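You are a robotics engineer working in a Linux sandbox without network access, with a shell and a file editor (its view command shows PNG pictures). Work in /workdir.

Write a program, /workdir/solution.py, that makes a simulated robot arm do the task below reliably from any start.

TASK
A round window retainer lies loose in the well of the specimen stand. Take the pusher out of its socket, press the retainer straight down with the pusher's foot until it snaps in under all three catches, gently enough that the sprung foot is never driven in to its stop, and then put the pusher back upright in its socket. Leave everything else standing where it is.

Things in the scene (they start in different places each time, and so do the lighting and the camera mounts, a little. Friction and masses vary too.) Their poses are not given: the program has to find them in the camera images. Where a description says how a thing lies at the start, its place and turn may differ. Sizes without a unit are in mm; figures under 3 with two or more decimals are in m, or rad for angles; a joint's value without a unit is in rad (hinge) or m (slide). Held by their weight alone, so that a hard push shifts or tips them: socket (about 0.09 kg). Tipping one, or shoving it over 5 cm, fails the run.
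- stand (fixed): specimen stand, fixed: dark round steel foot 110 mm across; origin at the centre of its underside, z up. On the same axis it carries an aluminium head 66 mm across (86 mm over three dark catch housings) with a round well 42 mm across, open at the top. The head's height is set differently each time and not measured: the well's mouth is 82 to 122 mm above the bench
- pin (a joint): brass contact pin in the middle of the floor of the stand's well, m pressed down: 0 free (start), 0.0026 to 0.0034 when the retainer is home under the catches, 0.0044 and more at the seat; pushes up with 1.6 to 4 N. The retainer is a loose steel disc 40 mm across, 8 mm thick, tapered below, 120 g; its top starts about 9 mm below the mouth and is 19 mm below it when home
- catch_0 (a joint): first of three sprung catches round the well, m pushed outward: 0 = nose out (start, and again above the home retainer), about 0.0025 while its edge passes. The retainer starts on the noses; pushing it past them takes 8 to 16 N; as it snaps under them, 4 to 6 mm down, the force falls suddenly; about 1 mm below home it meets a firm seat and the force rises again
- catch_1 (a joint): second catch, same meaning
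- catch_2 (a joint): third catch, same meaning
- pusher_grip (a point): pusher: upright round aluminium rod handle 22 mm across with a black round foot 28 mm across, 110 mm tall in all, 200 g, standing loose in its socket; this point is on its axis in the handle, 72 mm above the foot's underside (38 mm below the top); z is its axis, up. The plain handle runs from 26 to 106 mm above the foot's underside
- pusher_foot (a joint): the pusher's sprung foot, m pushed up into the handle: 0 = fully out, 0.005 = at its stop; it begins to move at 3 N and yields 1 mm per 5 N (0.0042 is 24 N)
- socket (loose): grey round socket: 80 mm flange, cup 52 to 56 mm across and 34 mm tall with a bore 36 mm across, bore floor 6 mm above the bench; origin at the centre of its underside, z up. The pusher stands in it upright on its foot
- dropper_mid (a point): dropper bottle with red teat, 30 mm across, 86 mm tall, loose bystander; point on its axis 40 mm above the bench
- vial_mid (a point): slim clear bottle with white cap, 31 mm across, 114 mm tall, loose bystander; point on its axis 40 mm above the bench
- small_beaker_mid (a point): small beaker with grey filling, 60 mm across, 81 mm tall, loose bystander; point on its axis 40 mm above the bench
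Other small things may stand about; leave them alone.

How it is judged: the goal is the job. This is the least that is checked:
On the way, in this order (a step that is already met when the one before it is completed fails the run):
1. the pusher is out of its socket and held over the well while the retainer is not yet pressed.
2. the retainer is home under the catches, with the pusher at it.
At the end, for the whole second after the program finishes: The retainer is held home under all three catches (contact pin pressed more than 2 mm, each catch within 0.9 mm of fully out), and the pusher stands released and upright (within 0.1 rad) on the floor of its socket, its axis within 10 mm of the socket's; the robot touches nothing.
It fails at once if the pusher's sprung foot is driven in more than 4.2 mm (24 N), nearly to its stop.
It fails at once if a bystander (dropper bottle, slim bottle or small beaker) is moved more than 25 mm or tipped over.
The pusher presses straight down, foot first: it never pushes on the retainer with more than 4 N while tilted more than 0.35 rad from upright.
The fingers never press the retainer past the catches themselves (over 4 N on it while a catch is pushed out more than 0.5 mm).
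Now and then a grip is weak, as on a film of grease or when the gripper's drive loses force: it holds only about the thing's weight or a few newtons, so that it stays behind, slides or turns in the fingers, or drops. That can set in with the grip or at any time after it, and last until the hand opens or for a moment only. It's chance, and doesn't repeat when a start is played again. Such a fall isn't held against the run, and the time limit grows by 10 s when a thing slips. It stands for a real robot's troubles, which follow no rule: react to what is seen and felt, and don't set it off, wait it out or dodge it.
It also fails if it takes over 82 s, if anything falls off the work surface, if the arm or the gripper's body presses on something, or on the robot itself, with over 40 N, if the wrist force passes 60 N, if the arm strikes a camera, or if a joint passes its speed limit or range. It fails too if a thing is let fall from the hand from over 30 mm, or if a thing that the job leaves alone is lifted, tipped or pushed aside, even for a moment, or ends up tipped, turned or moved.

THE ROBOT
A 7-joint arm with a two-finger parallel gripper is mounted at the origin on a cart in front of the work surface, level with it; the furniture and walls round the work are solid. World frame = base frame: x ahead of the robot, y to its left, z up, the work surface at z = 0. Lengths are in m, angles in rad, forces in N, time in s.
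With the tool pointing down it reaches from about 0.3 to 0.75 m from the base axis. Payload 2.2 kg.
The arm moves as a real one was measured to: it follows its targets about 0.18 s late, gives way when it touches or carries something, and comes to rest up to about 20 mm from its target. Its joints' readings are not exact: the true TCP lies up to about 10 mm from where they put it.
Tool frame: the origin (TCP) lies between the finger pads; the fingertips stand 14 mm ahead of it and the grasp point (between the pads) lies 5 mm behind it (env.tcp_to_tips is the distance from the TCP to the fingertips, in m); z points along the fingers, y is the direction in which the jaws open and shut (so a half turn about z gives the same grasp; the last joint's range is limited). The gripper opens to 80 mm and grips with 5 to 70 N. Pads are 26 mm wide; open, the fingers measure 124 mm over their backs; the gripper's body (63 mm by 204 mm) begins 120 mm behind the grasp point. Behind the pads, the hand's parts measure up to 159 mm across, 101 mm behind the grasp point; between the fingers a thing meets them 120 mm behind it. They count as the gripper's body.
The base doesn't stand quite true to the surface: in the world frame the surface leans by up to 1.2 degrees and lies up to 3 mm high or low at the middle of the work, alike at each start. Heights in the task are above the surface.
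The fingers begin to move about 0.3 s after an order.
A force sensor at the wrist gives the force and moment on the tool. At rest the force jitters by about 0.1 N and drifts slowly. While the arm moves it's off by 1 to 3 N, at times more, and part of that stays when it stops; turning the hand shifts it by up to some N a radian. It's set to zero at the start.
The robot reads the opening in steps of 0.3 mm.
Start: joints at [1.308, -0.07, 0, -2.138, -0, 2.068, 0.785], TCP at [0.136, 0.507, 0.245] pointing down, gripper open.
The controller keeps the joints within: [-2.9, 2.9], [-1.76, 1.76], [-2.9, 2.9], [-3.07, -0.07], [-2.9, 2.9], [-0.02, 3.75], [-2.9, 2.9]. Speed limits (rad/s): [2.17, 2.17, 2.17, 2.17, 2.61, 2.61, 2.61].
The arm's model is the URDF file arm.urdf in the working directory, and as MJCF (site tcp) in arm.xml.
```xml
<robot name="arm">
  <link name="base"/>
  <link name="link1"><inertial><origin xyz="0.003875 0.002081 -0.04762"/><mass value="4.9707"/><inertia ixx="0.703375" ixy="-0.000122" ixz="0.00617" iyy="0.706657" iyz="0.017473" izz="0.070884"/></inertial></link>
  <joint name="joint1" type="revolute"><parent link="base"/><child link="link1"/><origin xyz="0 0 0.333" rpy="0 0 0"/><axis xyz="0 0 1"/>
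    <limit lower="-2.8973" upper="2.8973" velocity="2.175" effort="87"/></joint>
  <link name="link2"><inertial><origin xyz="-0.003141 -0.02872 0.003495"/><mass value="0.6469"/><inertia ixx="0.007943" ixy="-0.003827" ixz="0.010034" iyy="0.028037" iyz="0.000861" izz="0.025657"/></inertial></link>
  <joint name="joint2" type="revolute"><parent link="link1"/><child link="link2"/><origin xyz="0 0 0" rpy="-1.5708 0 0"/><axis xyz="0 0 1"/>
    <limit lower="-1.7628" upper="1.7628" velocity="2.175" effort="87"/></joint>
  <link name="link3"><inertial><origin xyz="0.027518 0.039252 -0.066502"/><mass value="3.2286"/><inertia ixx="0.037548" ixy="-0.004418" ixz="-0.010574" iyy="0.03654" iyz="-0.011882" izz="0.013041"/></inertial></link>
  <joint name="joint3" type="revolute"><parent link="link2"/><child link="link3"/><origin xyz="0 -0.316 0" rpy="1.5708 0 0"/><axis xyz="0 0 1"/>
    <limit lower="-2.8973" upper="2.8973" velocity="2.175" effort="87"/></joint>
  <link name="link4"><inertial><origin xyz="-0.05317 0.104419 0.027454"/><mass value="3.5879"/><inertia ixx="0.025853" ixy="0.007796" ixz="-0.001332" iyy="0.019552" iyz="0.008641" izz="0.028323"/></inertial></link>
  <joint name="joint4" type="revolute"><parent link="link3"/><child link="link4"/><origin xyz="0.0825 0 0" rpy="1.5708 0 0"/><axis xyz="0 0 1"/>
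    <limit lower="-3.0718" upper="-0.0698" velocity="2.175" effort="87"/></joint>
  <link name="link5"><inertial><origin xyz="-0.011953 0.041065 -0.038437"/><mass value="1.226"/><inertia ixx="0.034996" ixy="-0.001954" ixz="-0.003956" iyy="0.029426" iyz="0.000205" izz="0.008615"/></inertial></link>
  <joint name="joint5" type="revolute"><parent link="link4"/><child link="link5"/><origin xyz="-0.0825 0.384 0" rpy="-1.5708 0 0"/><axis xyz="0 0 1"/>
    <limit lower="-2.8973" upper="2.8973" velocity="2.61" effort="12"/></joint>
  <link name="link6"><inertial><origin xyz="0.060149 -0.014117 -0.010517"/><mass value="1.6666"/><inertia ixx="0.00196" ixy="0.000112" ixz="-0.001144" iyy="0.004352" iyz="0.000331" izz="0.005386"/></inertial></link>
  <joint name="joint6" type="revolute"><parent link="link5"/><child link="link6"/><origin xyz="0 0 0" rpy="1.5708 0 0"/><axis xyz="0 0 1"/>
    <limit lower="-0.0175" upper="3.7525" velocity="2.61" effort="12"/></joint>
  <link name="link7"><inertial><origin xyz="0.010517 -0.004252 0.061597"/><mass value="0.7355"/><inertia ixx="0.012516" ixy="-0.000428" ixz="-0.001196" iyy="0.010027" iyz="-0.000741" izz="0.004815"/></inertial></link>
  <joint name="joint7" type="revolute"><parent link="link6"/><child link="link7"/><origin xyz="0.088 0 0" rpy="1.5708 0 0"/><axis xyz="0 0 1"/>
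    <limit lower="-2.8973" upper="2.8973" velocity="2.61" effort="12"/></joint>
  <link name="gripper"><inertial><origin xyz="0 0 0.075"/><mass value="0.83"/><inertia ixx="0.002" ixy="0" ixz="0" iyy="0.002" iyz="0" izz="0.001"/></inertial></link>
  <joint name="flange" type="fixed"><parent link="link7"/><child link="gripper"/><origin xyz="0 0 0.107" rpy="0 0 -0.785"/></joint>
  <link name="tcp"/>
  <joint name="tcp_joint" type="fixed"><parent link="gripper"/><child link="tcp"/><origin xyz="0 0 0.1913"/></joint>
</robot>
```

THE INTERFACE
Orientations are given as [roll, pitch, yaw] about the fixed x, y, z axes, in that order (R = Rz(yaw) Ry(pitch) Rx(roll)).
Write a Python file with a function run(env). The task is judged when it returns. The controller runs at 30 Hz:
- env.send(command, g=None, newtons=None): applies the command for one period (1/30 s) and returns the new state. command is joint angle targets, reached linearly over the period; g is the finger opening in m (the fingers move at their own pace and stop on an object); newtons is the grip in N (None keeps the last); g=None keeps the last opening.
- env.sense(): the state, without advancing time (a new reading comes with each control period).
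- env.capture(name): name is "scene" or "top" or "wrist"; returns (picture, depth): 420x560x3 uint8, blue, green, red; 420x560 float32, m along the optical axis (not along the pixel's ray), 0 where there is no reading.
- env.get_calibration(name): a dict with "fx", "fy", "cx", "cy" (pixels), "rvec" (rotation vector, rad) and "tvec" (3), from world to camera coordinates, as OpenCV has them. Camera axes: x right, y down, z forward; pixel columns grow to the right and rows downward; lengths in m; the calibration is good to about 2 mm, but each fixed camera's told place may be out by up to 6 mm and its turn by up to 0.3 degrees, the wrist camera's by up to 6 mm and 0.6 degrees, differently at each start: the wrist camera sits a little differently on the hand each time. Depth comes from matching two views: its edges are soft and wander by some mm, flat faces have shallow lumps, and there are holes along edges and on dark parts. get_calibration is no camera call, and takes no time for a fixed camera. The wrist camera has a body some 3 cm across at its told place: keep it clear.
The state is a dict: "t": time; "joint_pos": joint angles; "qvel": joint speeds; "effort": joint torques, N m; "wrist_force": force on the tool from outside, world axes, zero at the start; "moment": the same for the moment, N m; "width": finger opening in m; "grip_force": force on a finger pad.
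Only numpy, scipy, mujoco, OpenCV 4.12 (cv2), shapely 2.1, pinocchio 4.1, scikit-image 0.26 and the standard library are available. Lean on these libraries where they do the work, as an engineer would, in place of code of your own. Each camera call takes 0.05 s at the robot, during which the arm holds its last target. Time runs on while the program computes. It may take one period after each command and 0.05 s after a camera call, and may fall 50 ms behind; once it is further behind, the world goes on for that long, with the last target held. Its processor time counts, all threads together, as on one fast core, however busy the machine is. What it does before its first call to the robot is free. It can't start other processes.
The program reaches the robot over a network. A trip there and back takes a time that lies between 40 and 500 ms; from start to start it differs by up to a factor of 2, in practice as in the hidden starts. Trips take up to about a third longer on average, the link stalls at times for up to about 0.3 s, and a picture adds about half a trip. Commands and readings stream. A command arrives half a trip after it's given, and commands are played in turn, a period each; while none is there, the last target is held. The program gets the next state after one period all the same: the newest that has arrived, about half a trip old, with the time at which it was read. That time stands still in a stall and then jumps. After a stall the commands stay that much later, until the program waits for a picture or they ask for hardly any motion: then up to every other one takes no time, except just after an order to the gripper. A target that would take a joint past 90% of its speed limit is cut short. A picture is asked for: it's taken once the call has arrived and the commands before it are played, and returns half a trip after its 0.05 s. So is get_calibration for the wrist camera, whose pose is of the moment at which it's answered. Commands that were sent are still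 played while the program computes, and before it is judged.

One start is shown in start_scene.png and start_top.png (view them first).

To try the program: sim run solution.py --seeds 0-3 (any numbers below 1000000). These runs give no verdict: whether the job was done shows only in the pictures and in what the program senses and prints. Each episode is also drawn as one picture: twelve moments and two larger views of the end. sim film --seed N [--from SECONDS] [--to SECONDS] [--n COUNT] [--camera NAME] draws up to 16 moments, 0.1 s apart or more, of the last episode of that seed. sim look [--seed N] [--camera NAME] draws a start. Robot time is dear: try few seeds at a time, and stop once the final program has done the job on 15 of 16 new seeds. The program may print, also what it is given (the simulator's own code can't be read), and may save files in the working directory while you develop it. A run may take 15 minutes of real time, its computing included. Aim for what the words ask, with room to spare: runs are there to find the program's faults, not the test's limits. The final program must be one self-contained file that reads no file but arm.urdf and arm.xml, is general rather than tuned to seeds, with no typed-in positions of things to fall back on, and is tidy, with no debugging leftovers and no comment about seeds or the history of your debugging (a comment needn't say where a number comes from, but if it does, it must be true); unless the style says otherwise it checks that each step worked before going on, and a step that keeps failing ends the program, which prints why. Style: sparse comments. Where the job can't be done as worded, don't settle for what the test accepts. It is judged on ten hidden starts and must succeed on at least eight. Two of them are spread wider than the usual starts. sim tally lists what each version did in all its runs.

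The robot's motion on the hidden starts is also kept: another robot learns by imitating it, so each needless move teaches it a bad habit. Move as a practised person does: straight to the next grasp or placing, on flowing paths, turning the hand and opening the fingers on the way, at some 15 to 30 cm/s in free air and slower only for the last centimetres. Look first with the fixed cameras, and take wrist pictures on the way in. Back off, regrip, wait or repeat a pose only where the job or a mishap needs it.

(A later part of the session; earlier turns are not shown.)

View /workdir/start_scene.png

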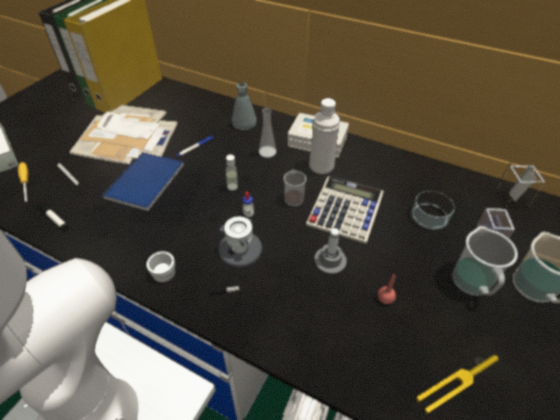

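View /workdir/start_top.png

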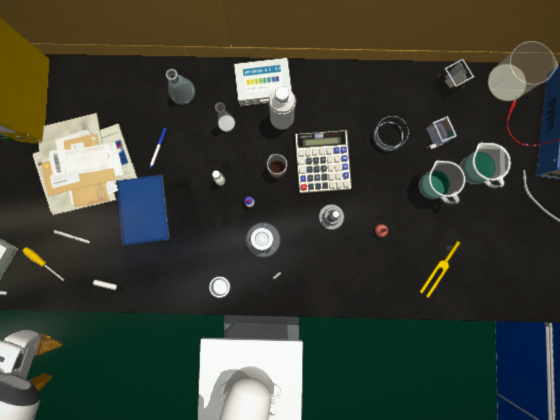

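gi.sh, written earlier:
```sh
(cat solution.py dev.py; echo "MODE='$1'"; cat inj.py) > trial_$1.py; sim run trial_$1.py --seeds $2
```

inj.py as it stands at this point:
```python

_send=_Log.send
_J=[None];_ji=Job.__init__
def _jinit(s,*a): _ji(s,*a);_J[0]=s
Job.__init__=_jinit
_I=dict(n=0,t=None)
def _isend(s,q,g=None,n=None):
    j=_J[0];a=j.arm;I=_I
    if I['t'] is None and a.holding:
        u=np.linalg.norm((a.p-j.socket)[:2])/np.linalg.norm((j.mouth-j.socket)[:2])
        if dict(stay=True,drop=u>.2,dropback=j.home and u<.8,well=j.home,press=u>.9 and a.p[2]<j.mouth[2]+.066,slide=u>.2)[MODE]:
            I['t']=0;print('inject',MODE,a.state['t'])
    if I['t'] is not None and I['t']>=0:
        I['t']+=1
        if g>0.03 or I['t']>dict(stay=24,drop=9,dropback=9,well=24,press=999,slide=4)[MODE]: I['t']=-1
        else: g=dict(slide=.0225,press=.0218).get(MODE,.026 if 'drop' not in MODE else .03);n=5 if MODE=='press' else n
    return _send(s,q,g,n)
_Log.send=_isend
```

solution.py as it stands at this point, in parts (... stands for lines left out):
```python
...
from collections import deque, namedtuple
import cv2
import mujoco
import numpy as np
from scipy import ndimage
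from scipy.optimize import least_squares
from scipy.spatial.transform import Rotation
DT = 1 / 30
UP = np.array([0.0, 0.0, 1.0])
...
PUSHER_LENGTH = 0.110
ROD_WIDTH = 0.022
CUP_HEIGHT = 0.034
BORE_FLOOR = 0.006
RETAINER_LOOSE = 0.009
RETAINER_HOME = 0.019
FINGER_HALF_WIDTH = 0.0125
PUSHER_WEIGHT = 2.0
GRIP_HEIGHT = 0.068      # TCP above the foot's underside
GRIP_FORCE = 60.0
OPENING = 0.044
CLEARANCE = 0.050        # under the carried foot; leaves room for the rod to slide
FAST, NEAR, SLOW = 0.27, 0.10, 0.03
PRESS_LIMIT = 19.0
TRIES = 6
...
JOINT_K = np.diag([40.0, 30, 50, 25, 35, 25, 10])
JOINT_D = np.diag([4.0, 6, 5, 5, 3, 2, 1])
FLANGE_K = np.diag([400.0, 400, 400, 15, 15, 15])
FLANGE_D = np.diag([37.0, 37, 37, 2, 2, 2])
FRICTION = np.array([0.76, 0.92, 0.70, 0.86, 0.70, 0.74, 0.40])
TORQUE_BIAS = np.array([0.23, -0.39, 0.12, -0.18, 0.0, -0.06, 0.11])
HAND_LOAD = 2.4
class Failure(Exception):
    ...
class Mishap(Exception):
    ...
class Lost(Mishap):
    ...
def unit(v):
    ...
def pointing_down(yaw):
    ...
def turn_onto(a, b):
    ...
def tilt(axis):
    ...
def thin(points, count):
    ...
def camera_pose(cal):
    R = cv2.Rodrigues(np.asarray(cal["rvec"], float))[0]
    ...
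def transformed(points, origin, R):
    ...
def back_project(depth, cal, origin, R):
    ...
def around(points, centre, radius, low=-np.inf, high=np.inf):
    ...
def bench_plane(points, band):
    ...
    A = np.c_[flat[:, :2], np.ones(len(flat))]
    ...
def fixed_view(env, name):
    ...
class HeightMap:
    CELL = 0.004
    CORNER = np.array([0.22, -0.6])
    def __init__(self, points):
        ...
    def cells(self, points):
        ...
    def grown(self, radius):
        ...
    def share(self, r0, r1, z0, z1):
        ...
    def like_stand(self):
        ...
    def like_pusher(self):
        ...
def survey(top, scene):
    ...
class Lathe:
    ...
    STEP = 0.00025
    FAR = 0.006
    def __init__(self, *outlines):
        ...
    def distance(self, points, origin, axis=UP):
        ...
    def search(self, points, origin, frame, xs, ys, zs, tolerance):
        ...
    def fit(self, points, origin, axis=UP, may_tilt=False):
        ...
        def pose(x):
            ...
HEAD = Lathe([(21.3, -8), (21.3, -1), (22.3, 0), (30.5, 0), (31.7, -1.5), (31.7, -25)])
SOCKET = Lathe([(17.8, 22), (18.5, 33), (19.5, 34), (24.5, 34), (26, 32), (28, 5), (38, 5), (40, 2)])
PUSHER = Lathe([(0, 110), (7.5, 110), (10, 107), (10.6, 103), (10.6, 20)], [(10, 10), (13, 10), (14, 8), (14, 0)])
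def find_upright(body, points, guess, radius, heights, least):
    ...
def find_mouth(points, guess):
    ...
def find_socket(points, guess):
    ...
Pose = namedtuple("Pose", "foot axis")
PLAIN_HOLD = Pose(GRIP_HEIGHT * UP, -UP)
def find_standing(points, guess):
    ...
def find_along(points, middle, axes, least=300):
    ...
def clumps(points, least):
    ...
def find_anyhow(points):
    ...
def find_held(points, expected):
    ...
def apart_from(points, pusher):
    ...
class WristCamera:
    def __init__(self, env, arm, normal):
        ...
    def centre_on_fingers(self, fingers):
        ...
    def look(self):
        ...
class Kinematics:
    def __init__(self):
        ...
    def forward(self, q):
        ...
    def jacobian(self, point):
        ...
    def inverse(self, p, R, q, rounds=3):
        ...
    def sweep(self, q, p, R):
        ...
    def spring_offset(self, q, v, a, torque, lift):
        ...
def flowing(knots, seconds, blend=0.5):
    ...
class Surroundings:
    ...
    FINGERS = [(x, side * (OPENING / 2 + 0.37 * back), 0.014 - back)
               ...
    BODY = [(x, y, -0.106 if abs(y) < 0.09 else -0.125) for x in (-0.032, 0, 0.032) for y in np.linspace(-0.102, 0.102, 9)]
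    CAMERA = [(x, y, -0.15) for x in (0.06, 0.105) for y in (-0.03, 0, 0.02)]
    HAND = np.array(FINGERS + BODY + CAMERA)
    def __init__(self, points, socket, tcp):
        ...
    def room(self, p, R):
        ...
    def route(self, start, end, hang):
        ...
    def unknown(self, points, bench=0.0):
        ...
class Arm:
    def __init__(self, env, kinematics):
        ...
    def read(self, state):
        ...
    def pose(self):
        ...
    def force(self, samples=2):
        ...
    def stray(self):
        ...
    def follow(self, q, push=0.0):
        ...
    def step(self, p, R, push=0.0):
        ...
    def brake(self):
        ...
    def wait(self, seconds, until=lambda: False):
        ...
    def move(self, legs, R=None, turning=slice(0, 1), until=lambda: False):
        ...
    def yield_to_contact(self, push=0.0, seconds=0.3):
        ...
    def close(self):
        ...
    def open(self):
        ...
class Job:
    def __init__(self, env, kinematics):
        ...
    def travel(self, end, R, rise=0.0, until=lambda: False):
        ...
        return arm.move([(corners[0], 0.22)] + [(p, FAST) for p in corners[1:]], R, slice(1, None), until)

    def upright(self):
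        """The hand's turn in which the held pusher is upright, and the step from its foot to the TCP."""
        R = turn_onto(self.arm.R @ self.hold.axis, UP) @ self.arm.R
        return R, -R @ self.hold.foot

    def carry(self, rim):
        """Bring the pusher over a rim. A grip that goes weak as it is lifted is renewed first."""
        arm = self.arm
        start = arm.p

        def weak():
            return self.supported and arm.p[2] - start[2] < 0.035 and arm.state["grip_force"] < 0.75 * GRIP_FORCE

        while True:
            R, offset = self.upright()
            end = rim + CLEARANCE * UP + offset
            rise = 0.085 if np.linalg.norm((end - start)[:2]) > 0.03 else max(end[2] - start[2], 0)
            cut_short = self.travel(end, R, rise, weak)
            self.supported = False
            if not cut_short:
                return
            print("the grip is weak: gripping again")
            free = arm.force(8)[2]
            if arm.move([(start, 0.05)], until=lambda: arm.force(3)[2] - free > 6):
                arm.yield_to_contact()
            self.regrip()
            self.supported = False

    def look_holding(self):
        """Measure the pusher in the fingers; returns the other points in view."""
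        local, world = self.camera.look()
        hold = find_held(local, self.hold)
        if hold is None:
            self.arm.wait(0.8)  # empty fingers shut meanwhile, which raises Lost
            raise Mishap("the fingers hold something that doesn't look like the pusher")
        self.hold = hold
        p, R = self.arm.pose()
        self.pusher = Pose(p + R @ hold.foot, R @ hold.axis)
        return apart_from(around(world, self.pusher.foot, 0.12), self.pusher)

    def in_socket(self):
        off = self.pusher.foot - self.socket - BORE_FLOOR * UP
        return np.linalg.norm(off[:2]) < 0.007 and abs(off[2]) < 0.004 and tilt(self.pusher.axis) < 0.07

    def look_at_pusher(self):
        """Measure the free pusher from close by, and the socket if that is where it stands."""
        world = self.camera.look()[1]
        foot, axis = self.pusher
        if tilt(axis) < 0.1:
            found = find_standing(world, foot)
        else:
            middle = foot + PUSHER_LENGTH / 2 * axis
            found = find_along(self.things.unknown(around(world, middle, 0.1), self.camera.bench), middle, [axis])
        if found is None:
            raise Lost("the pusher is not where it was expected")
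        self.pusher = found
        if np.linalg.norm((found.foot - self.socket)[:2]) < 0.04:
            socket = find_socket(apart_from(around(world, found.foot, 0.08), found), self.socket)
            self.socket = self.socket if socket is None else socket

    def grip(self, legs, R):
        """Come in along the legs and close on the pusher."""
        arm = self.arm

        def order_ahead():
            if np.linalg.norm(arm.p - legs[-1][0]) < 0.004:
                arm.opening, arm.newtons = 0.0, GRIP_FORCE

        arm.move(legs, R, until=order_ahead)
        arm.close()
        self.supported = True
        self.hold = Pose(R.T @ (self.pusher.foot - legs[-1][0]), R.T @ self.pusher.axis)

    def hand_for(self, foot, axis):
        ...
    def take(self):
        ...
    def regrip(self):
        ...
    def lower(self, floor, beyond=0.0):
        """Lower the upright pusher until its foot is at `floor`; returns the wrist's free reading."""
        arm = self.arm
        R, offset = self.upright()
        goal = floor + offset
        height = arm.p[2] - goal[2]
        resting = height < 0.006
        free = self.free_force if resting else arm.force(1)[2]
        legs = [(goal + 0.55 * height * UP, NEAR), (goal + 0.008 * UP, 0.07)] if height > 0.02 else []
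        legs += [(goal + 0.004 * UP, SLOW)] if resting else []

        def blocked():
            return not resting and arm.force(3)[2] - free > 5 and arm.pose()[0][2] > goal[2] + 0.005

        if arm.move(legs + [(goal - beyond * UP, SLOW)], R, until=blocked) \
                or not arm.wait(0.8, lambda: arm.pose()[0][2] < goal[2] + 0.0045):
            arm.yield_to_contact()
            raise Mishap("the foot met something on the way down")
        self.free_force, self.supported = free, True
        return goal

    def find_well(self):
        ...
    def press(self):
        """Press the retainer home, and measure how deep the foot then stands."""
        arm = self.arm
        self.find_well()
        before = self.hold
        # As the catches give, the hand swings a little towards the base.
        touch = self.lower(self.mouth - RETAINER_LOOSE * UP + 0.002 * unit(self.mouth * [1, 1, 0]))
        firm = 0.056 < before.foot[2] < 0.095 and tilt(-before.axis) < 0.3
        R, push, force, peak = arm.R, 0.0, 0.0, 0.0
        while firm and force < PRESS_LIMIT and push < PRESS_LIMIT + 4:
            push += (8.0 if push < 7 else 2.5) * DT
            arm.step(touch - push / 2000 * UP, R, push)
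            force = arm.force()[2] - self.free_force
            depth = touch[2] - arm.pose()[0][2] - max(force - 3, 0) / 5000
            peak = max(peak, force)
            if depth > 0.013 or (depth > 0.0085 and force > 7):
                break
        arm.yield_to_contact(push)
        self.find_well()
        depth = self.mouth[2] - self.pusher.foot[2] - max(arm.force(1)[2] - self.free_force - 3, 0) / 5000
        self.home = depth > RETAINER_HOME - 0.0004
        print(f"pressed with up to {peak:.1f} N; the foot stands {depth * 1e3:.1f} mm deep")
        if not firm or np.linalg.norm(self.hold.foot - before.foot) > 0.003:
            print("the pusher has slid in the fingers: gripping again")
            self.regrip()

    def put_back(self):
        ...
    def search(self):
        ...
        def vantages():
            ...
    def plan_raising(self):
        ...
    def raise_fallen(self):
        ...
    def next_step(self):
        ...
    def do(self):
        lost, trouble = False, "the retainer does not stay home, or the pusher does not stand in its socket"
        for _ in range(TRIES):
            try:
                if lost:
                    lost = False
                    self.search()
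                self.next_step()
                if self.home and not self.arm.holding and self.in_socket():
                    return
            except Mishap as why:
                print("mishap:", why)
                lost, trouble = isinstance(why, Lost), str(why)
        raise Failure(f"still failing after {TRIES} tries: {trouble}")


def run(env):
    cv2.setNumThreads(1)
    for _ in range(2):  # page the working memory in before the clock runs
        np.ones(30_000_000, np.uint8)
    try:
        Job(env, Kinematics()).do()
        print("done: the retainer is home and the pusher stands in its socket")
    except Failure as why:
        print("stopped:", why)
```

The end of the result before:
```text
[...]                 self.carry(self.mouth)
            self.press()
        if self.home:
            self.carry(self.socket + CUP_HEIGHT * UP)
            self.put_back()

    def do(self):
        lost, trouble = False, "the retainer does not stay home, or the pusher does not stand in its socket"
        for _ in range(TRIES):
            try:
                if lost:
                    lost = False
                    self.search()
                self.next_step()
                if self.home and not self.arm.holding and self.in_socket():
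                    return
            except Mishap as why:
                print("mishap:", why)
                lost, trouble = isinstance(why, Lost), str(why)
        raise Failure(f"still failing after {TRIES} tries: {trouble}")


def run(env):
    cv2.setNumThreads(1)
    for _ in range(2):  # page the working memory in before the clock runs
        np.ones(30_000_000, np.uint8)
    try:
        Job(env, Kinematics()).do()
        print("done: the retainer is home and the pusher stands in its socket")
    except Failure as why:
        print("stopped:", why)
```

```bash
cd /workdir; cat > e7.py <<'E'
exec(open("ed.py").read())
between("    def carry(","    def look_holding",'''    def carry(self, rim):
        """Bring the pusher over a rim. A grip that is felt to weaken as it is lifted is renewed first."""
        arm = self.arm
        start, supported = arm.p, self.supported

        def weak():
            return supported and arm.p[2] - start[2] < 0.035 and arm.state["grip_force"] < 0.75 * GRIP_FORCE

        def go(until=lambda: False):
            self.supported = False
            R, offset = self.upright()
            end = rim + CLEARANCE * UP + offset
            rise = 0.085 if np.linalg.norm((end - start)[:2]) > 0.03 else max(end[2] - start[2], 0)
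            return self.travel(end, R, rise, until)

        if go(weak):
            print("the grip is weak: gripping again")
            free = arm.force(8)[2]
            if arm.move([(start, 0.05)], until=lambda: arm.force(3)[2] - free > 6):
                arm.yield_to_contact()
            self.regrip()
            go()

''')
rep("        self.supported = True\n        self.hold","        self.supported = tilt(self.pusher.axis) < 0.08\n        self.hold")
rep("returns the wrist's free reading.","returns the TCP's place for that.")
rep("not arm.wait(0.8, lambda: arm.pose()","not arm.wait(1.2, lambda: arm.pose()")
rep("maxlen=24","maxlen=30")
between("    def in_socket","    def look_at_pusher",'''    def finished(self):
        off = self.pusher.foot - self.socket - BORE_FLOOR * UP
        in_socket = np.linalg.norm(off[:2]) < 0.007 and abs(off[2]) < 0.004 and tilt(self.pusher.axis) < 0.07
        return self.home and in_socket and not self.arm.holding

''')
rep('''                self.next_step()
                if self.home and not self.arm.holding and self.in_socket():
''','''                if not self.finished():
                    self.next_step()
                if self.finished():
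''')
rep('''pressed with up to {peak:.1f} N;''','''pressed with about {peak:.0f} N;''')
rep("TRIES = 6","TRIES = 7")
rep('''        print("done: the retainer is home and the pusher stands in its socket")''','''        print("done: the retainer is home and the pusher stands in its socket")''')
rep('''        Job(env, Kinematics()).do()
        print("done: the retainer is home and the pusher stands in its socket")''','''        job = Job(env, Kinematics())
        job.do()
        off = np.linalg.norm((job.pusher.foot - job.socket)[:2])
        print(f"done: the retainer is home and the pusher stands in its socket, {off * 1e3:.1f} mm off centre")''')
save()
E
python3 e7.py; sed -n 355,548p solution.py
sed -i "s/dict(stay=True,/dict(weak=True,stay=True,/; s/dict(stay=24,/dict(weak=999,stay=24,/; s/        else: g=dict/        elif MODE=='weak': n=25\n        else: g=dict/" inj.py
sh gi.sh weak 13; sh gi.sh well 14;  sh gi.sh slide 15; sh gi.sh dropback 16-17
```

```text
            points += shift.astype(np.float32)
        points = points[(cv2.dilate(orange, np.ones((7, 7))) == 0) & (depth > 0)]
        p, R = self.arm.pose()
        # The bench's apparent lean shows how the mount and the joint readings are askew.
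        sample = transformed(thin(points, 12000).copy(), p, R)
        plane = bench_plane(sample, 0.002)
        if plane is not None and np.hypot(*plane[:2]) < 0.04:
            points = transformed(points, np.zeros(3), R.T @ turn_onto(np.r_[-plane[:2], 1], self.normal) @ R)
            self.bench = plane @ np.r_[p[:2], 1]
        return points, transformed(points, p, R)


# ---------------------------------------------------------------- motion

class Kinematics:
    def __init__(self):
        self.model = mujoco.MjModel.from_xml_path("arm.xml")
        self.data = mujoco.MjData(self.model)
        self.low, self.high = self.model.jnt_range.T + [[0.06], [-0.06]]

    def forward(self, q):
        self.data.qpos[:] = q
        mujoco.mj_kinematics(self.model, self.data)
        return self.data.site_xpos[0].copy(), self.data.site_xmat[0].reshape(3, 3).copy()

    def jacobian(self, point):
        """Of a point on the hand, at the joints last given to forward()."""
        mujoco.mj_comPos(self.model, self.data)
        J = np.zeros((6, 7))
        mujoco.mj_jac(self.model, self.data, J[:3], J[3:], point, self.model.body("gripper").id)
        return J

    def inverse(self, p, R, q, rounds=3):
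        """The upper arm's roll is used sparingly, so that the elbow stays up."""
        weight = np.array([1, 1, 0.002, 1, 1, 1, 1])
        for _ in range(rounds):
            at, turned = self.forward(q)
            error = np.r_[p - at, cv2.Rodrigues(R @ turned.T)[0].ravel()]
            J = self.jacobian(at)
            step = weight * (J.T @ np.linalg.solve(J * weight @ J.T + 1e-5 * np.eye(6), error))
            q = np.clip(q + step / max(1, np.abs(step).max() / 0.3), self.low, self.high)
        return q

    def sweep(self, q, p, R):
        """The joints after a straight move from q to the pose, or None if the arm can't make it."""
        start, turned = self.forward(q)
        turn = cv2.Rodrigues(R @ turned.T)[0].ravel()
        for s in np.linspace(0, 1, 3 + int(np.linalg.norm(turn) / 0.12 + np.linalg.norm(p - start) / 0.04))[1:]:
            goal, goal_R = start + s * (p - start), cv2.Rodrigues(s * turn)[0] @ turned
            before, q = q, self.inverse(goal, goal_R, q)
            at, at_R = self.forward(q)
            if np.linalg.norm(at - goal) > 0.002 or np.abs(at_R - goal_R).max() > 0.01 or np.abs(q - before).max() > 0.25:
                return None
        return q

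    def spring_offset(self, q, v, a, torque, lift):
        """How far the target must lead q for the arm's springs to give this motion, torque and lift."""
        p, R = self.forward(q)
        J = self.jacobian(p)
        flange = self.jacobian(self.data.body("gripper").xpos.copy())
        mujoco.mj_makeM(self.model, self.data)
        inertial = np.zeros(7)
        mujoco.mj_mulM(self.model, self.data, inertial, a)
        torque = torque + inertial + (JOINT_D + flange.T @ FLANGE_D @ flange) @ v + J[2] * lift
        return np.linalg.solve(JOINT_K + flange.T @ FLANGE_K @ flange, torque)


def flowing(knots, seconds, blend=0.5):
    """Samples along straight legs between the knots, with corners and changes of speed rounded."""
    times = np.r_[0, np.cumsum(seconds)]
    window = np.hanning(round(blend / DT) + 2)[1:-1]
    t = np.arange(2 - len(window), np.ceil(times[-1] / DT) + len(window)) * DT
    return np.array([np.convolve(np.interp(t, times, k), window / window.sum(), "valid") for k in knots.T]).T


class Surroundings:
    """What stands on the bench, the pusher aside."""
    FINGERS = [(x, side * (OPENING / 2 + 0.37 * back), 0.014 - back)
               for x in (-0.013, 0.013) for side in (-1, 1) for back in (0.03, 0.05, 0.07, 0.09)]
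    BODY = [(x, y, -0.106 if abs(y) < 0.09 else -0.125) for x in (-0.032, 0, 0.032) for y in np.linspace(-0.102, 0.102, 9)]
    CAMERA = [(x, y, -0.15) for x in (0.06, 0.105) for y in (-0.03, 0, 0.02)]
    HAND = np.array(FINGERS + BODY + CAMERA)

    def __init__(self, points, socket, tcp):
        robot = (np.linalg.norm(points[:, :2] - tcp[:2], axis=1) < 0.25) & (points[:, 2] > tcp[2] - 0.04)
        pusher = (np.linalg.norm(points[:, :2] - socket[:2], axis=1) < 0.04) & (points[:, 2] > CUP_HEIGHT)
        self.map = HeightMap(points[~robot & ~pusher])
        self.near, self.wide = self.map.grown(0.012), self.map.grown(0.044)

    def room(self, p, R):
        """Least height of the hand's parts over the things beneath them."""
        parts = p + self.HAND @ R.T
        return np.min(parts[:, 2] - self.near[self.map.cells(parts)])

    def route(self, start, end, hang):
        """Corners of the tautest path that stays `hang` over everything."""
        line = np.linspace(start, end, 40)
        line[:, 2] = np.maximum(line[:, 2], self.wide[self.map.cells(line)] + hang)
        corners = [0]
        while corners[-1] < len(line) - 1:
            i = corners[-1]
            slopes = (line[i + 1:, 2] - line[i, 2]) / np.arange(1, len(line) - i)
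            corners.append(i + 1 + np.flatnonzero(slopes > slopes.max() - 1e-6)[-1])
        return [*line[corners], end]

    def unknown(self, points, bench=0.0):
        """The points that stand out from what was there at the start."""
        x, y, z = points.T
        points = points[(x > 0.23) & (x < 0.89) & (np.abs(y) < 0.59) & (z > bench + 0.008) & (z < 0.24)]
        return points[points[:, 2] > bench + self.near[self.map.cells(points)] + 0.003]


class Arm:
    def __init__(self, env, kinematics):
        self.env, self.kin = env, kinematics
        self.forces = deque(maxlen=8)
        self.read(env.sense())
        self.q = np.array(self.state["joint_pos"])
        self.p, self.R = self.kin.forward(self.q)
        self.v, self.drag = np.zeros((2, 7))
        self.trail = deque([self.q], maxlen=30)
        self.load = self.lift = 0.0
        self.opening = self.newtons = None
        self.holding = False

    def read(self, state):
        self.state = state
        self.forces.append(np.array(state["wrist_force"]))

    def pose(self):
        return self.kin.forward(self.state["joint_pos"])

    def force(self, samples=2):
        return np.mean(list(self.forces)[-samples:], 0)

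    def stray(self):
        """The joints' offset from the recent path, whatever the link's delay."""
        trail = np.array(self.trail)
        ahead = np.diff(trail, axis=0, prepend=trail[:1])
        gap = trail - self.state["joint_pos"]
        back = np.clip((gap * ahead).sum(1) / ((ahead * ahead).sum(1) + 1e-14), 0, 1)
        gap -= back[:, None] * ahead
        return gap[(gap * gap).sum(1).argmin()]

    def follow(self, q, push=0.0):
        """One period towards joints q, pressing down with `push` newtons."""
        before, now = self.v, (q - self.q) / DT
        middle, v, a = self.q, (now + before) / 2, np.clip((now - before) / DT, -5, 5)
        self.q, self.v = q, now
        self.p, self.R = self.kin.forward(q)
        stray = self.stray() if push == 0 else np.zeros(7)
        wish = v + 2.0 * (stray - np.clip(stray, -0.0008, 0.0008))
        self.drag += (np.sign(wish) - self.drag) * np.minimum(np.abs(wish) * DT / 0.0004, 0.4)
        self.lift += 0.25 * (HAND_LOAD + self.load - self.lift)
        self.trail.append(q)
        target = middle + self.kin.spring_offset(middle, v, a, FRICTION * self.drag + TORQUE_BIAS, self.lift - push)
        self.read(self.env.send(target, self.opening, self.newtons))
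        if self.holding and self.state["width"] < 0.6 * ROD_WIDTH:
            self.holding, self.load = False, 0.0
            self.brake()
            raise Lost("the pusher slipped out of the fingers")

    def step(self, p, R, push=0.0):
        self.follow(self.kin.inverse(p, R, self.q), push)

    def brake(self):
        for _ in range(10):
            self.follow(self.q + 0.72 * self.v * DT)

    def wait(self, seconds, until=lambda: False):
        for _ in range(round(seconds / DT)):
            if until():
                return True
            self.follow(self.q)
        return until()

    def move(self, legs, R=None, turning=slice(0, 1), until=lambda: False):
        """Flow through legs (point, speed), turning to R on some of them. True if `until` cut it short."""
        start = self.R
        turn = np.zeros(3) if R is None else Rotation.from_matrix(R @ start.T).as_rotvec()
        points = np.array([self.p] + [p for p, _ in legs])
        seconds = np.linalg.norm(np.diff(points, axis=0), axis=1) / [speed for _, speed in legs] + 1e-4
        seconds[turning] *= max(1, np.linalg.norm(turn) / 0.9 / seconds[turning].sum())
        share = np.zeros(len(legs))
        share[turning] = seconds[turning] / seconds[turning].sum()
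        for x in flowing(np.c_[points, np.r_[0, share.cumsum()]], seconds):
            self.step(x[:3], cv2.Rodrigues(turn * x[3])[0] @ start)
            if until():
                self.brake()
                return True
        return False

    def yield_to_contact(self, push=0.0, seconds=0.3):
        """Bring the target back to where the arm is, so that it stops pushing."""
seed 13: ran (26.02 s, 0.53 s of it while the program computed)
  peaks (forces smoothed over 0.04 s; joint_speed as a share of its limit): {'wrist_N': 9.74, 'joint_speed': 0.37}
  printed:
       t 5.2 pusher [ 486.19 -257.34   12.69] [ 0. -0.  1.] rel socket [-0.32 -1.    5.83]
    inject weak 7.15
       t 9.9 hold [-0.09  0.32 68.17] [ 0.01  0.   -1.  ] foot [491.2  106.43 162.13] mouth [491.37 107.5  112.82] grip 25
       t 14.9 hold [-0.28  0.17 67.9 ] [ 0.02  0.   -1.  ] foot [493.33 100.08 102.33] mouth [492.36 100.76 122.57] grip 25
    pressed with about 10 N; the foot stands 20.7 mm deep
    the grip is weak: gripping again
       t 20.2 hold [ 1.46 -0.25 67.13] [ 0.05  0.01 -1.  ] foot [ 487.3  -256.33   92.07] mouth [494.67 101.65 123.57] grip 35
       t 24.5 pusher [ 485.49 -257.07   14.65] [0.01 0.01 1.  ] rel socket [-1.36 -1.71  5.77]
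    done: the retainer is home and the pusher stands in its socket, 2.2 mm off centre
    data/r020_2118.pkl t= 24.5333
seed 13 drawn, picture: /workdir/pics/film_21_13.png
1 run
seed 14: ran (36.52 s, 0.75 s of it while the program computed)
  peaks (forces smoothed over 0.04 s; joint_speed as a share of its limit): {'wrist_N': 39.17, 'joint_speed': 0.46}
  printed:
       t 4.3 pusher [ 444.58 -138.93   11.48] [ 0.02 -0.01  1.  ] rel socket [-1.93  0.85  5.8 ]
       t 8.4 hold [ 0.13 -1.03 68.15] [ 0.01  0.01 -1.  ] foot [578.94 113.38 131.85] mouth [577.87 113.61  81.78] grip 60
       t 13.3 hold [-0.08 -0.88 68.01] [ 0.02  0.01 -1.  ] foot [586.62 104.37  71.08] mouth [586.7  105.01  91.75] grip 60
    pressed with about 10 N; the foot stands 20.6 mm deep
    inject well 13.2833
    mishap: the pusher slipped out of the fingers
       t 19.7 pusher [600.27  83.43 -18.46] [-0.06 -0.01  1.  ] rel socket [153.75 223.21 -24.14]
    mishap: the fingers did not close on the handle
       t 27.2 pusher [586.96 104.66  72.54] [ 0.06 -0.01  1.  ] rel socket [140.45 244.44  66.86]
       t 31.4 hold [-1.   -1.41 69.11] [ 0.04  0.02 -1.  ] foot [ 448.85 -139.84   88.13] mouth [588.17 104.25  92.31] grip 60
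       t 35.1 pusher [ 443.89 -139.1    13.49] [ 0.02 -0.01  1.  ] rel socket [-2.34 -0.32  5.77]
    done: the retainer is home and the pusher stands in its socket, 2.4 mm off centre
    data/r021_2141.pkl t= 35.1333
seed 14 drawn, picture: /workdir/pics/film_22_14.png
1 run
seed 15: ran (46.01 s, 0.67 s of it while the program computed)
  peaks (forces smoothed over 0.04 s; joint_speed as a share of its limit): {'wrist_N': 10.47, 'joint_speed': 0.59}
  printed:
       t 4.4 pusher [442.09 -58.95  13.12] [0.02 0.01 1.  ] rel socket [-1.67 -2.02  6.35]
    inject slide 7.125
    mishap: the pusher slipped out of the fingers
       t 14.8 pusher [ 538.71 -179.     20.56] [-0.02  1.   -0.02] rel socket [  94.95 -122.07   13.79]
       t 15.3 pusher [ 538.73 -179.02   20.76] [-0.01  1.   -0.02] rel socket [  94.98 -122.09   13.99]
       t 21.7 hold [-40.72   0.51  55.94] [ 0.7  -0.01 -0.71] foot [443.04 -51.78  93.1 ] mouth [ 474.41 -267.38  111.83] grip 60
       t 25.7 pusher [439.98 -57.47  11.12] [ 0.01 -0.01  1.  ] rel socket [-1.6   1.68  6.33]
       t 29.1 pusher [443.24 -53.74  13.57] [ 0.01 -0.    1.  ] rel socket [-1.14  1.41  6.32]
       t 33.2 hold [ 0.29 -1.19 68.2 ] [ 0.01  0.01 -1.  ] foot [ 475.65 -267.11  162.48] mouth [ 474.41 -267.38  111.83] grip 60
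       t 38.4 hold [-0.  -1.3 67.9] [ 0.02  0.02 -1.  ] foot [ 476.96 -273.23  103.56] mouth [ 476.26 -272.65  122.94] grip 60
    pressed with about 10 N; the foot stands 20.2 mm deep
       t 40.6 hold [-0.01 -1.16 68.2 ] [ 0.02  0.01 -1.  ] foot [444.53 -55.79  91.62] mouth [ 478.6  -272.68  124.18] grip 60
       t 44.5 pusher [442.62 -56.53  14.77] [0.02 0.   1.  ] rel socket [-1.39 -1.29  6.31]
    done: the retainer is home and the pusher stands in its socket, 1.9 mm off centre
    data/r022_2164.pkl t= 44.5333
seed 15 drawn, picture: /workdir/pics/film_23_15.png
1 run
seed 16: ran (20.09 s, 0.79 s of it while the program computed)
  peaks (forces smoothed over 0.04 s; joint_speed as a share of its limit): {'wrist_N': 10.67, 'joint_speed': 0.35}
  printed:
       t 5.0 pusher [ 531.4  -239.75   11.43] [ 0.   -0.01  1.  ] rel socket [ 2.51 -0.15  6.64]
       t 9.2 hold [-0.23 -0.54 67.57] [ 0.02  0.01 -1.  ] foot [549.17  32.62 157.97] mouth [549.89  33.03 106.83] grip 60
       t 14.2 hold [-0.6  -0.23 67.36] [ 0.02  0.01 -1.  ] foot [554.95  30.76  96.76] mouth [555.04  31.54 116.3 ] grip 60
    pressed with about 11 N; the foot stands 19.7 mm deep
    inject dropback 15.0583
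    the grip is weak: gripping again
    mishap: the pusher slipped out of the fingers
    stopped: the fallen pusher is out of reach
    data/r023_2190.pkl t= 18.65
seed 17: ran (32.15 s, 0.72 s of it while the program computed)
  peaks (forces smoothed over 0.04 s; joint_speed as a share of its limit): {'wrist_N': 8.24, 'joint_speed': 0.83}
  printed:
       t 4.1 pusher [504.17  54.77  14.67] [ 0. -0.  1.] rel socket [1.27 0.47 6.03]
       t 8.8 hold [-0.4  -0.85 68.29] [ 0.01  0.01 -1.  ] foot [ 441.75 -277.17  152.75] mouth [ 442.12 -277.41  102.98] grip 60
       t 13.0 hold [-0.33 -0.97 68.19] [ 0.01  0.01 -1.  ] foot [ 449.55 -282.5    94.41] mouth [ 448.66 -282.31  114.94] grip 60
    pressed with about 9 N; the foot stands 20.4 mm deep
    inject dropback 13.9583
    the grip is weak: gripping again
    mishap: the pusher slipped out of the fingers
       t 19.9 pusher [499.08 -98.74  21.78] [ 0.81  0.59 -0.03] rel socket [  -3.82 -153.04   13.15]
       t 20.3 pusher [498.74 -98.25  22.8 ] [ 0.81  0.58 -0.03] rel socket [  -4.16 -152.55   14.16]
       t 26.7 hold [-39.17   0.34  54.33] [ 0.71 -0.   -0.7 ] foot [506.31  56.66  97.34] mouth [ 451.47 -282.24  115.32] grip 60
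       t 30.7 pusher [500.77  55.52  13.8 ] [ 0. -0.  1.] rel socket [0.95 1.21 5.76]
    done: the retainer is home and the pusher stands in its socket, 1.5 mm off centre
    data/r024_2189.pkl t= 30.7417
seed 16 drawn, picture: /workdir/pics/film_25_16.png
seed 17 drawn, picture: /workdir/pics/film_25_17.png
2 run
```

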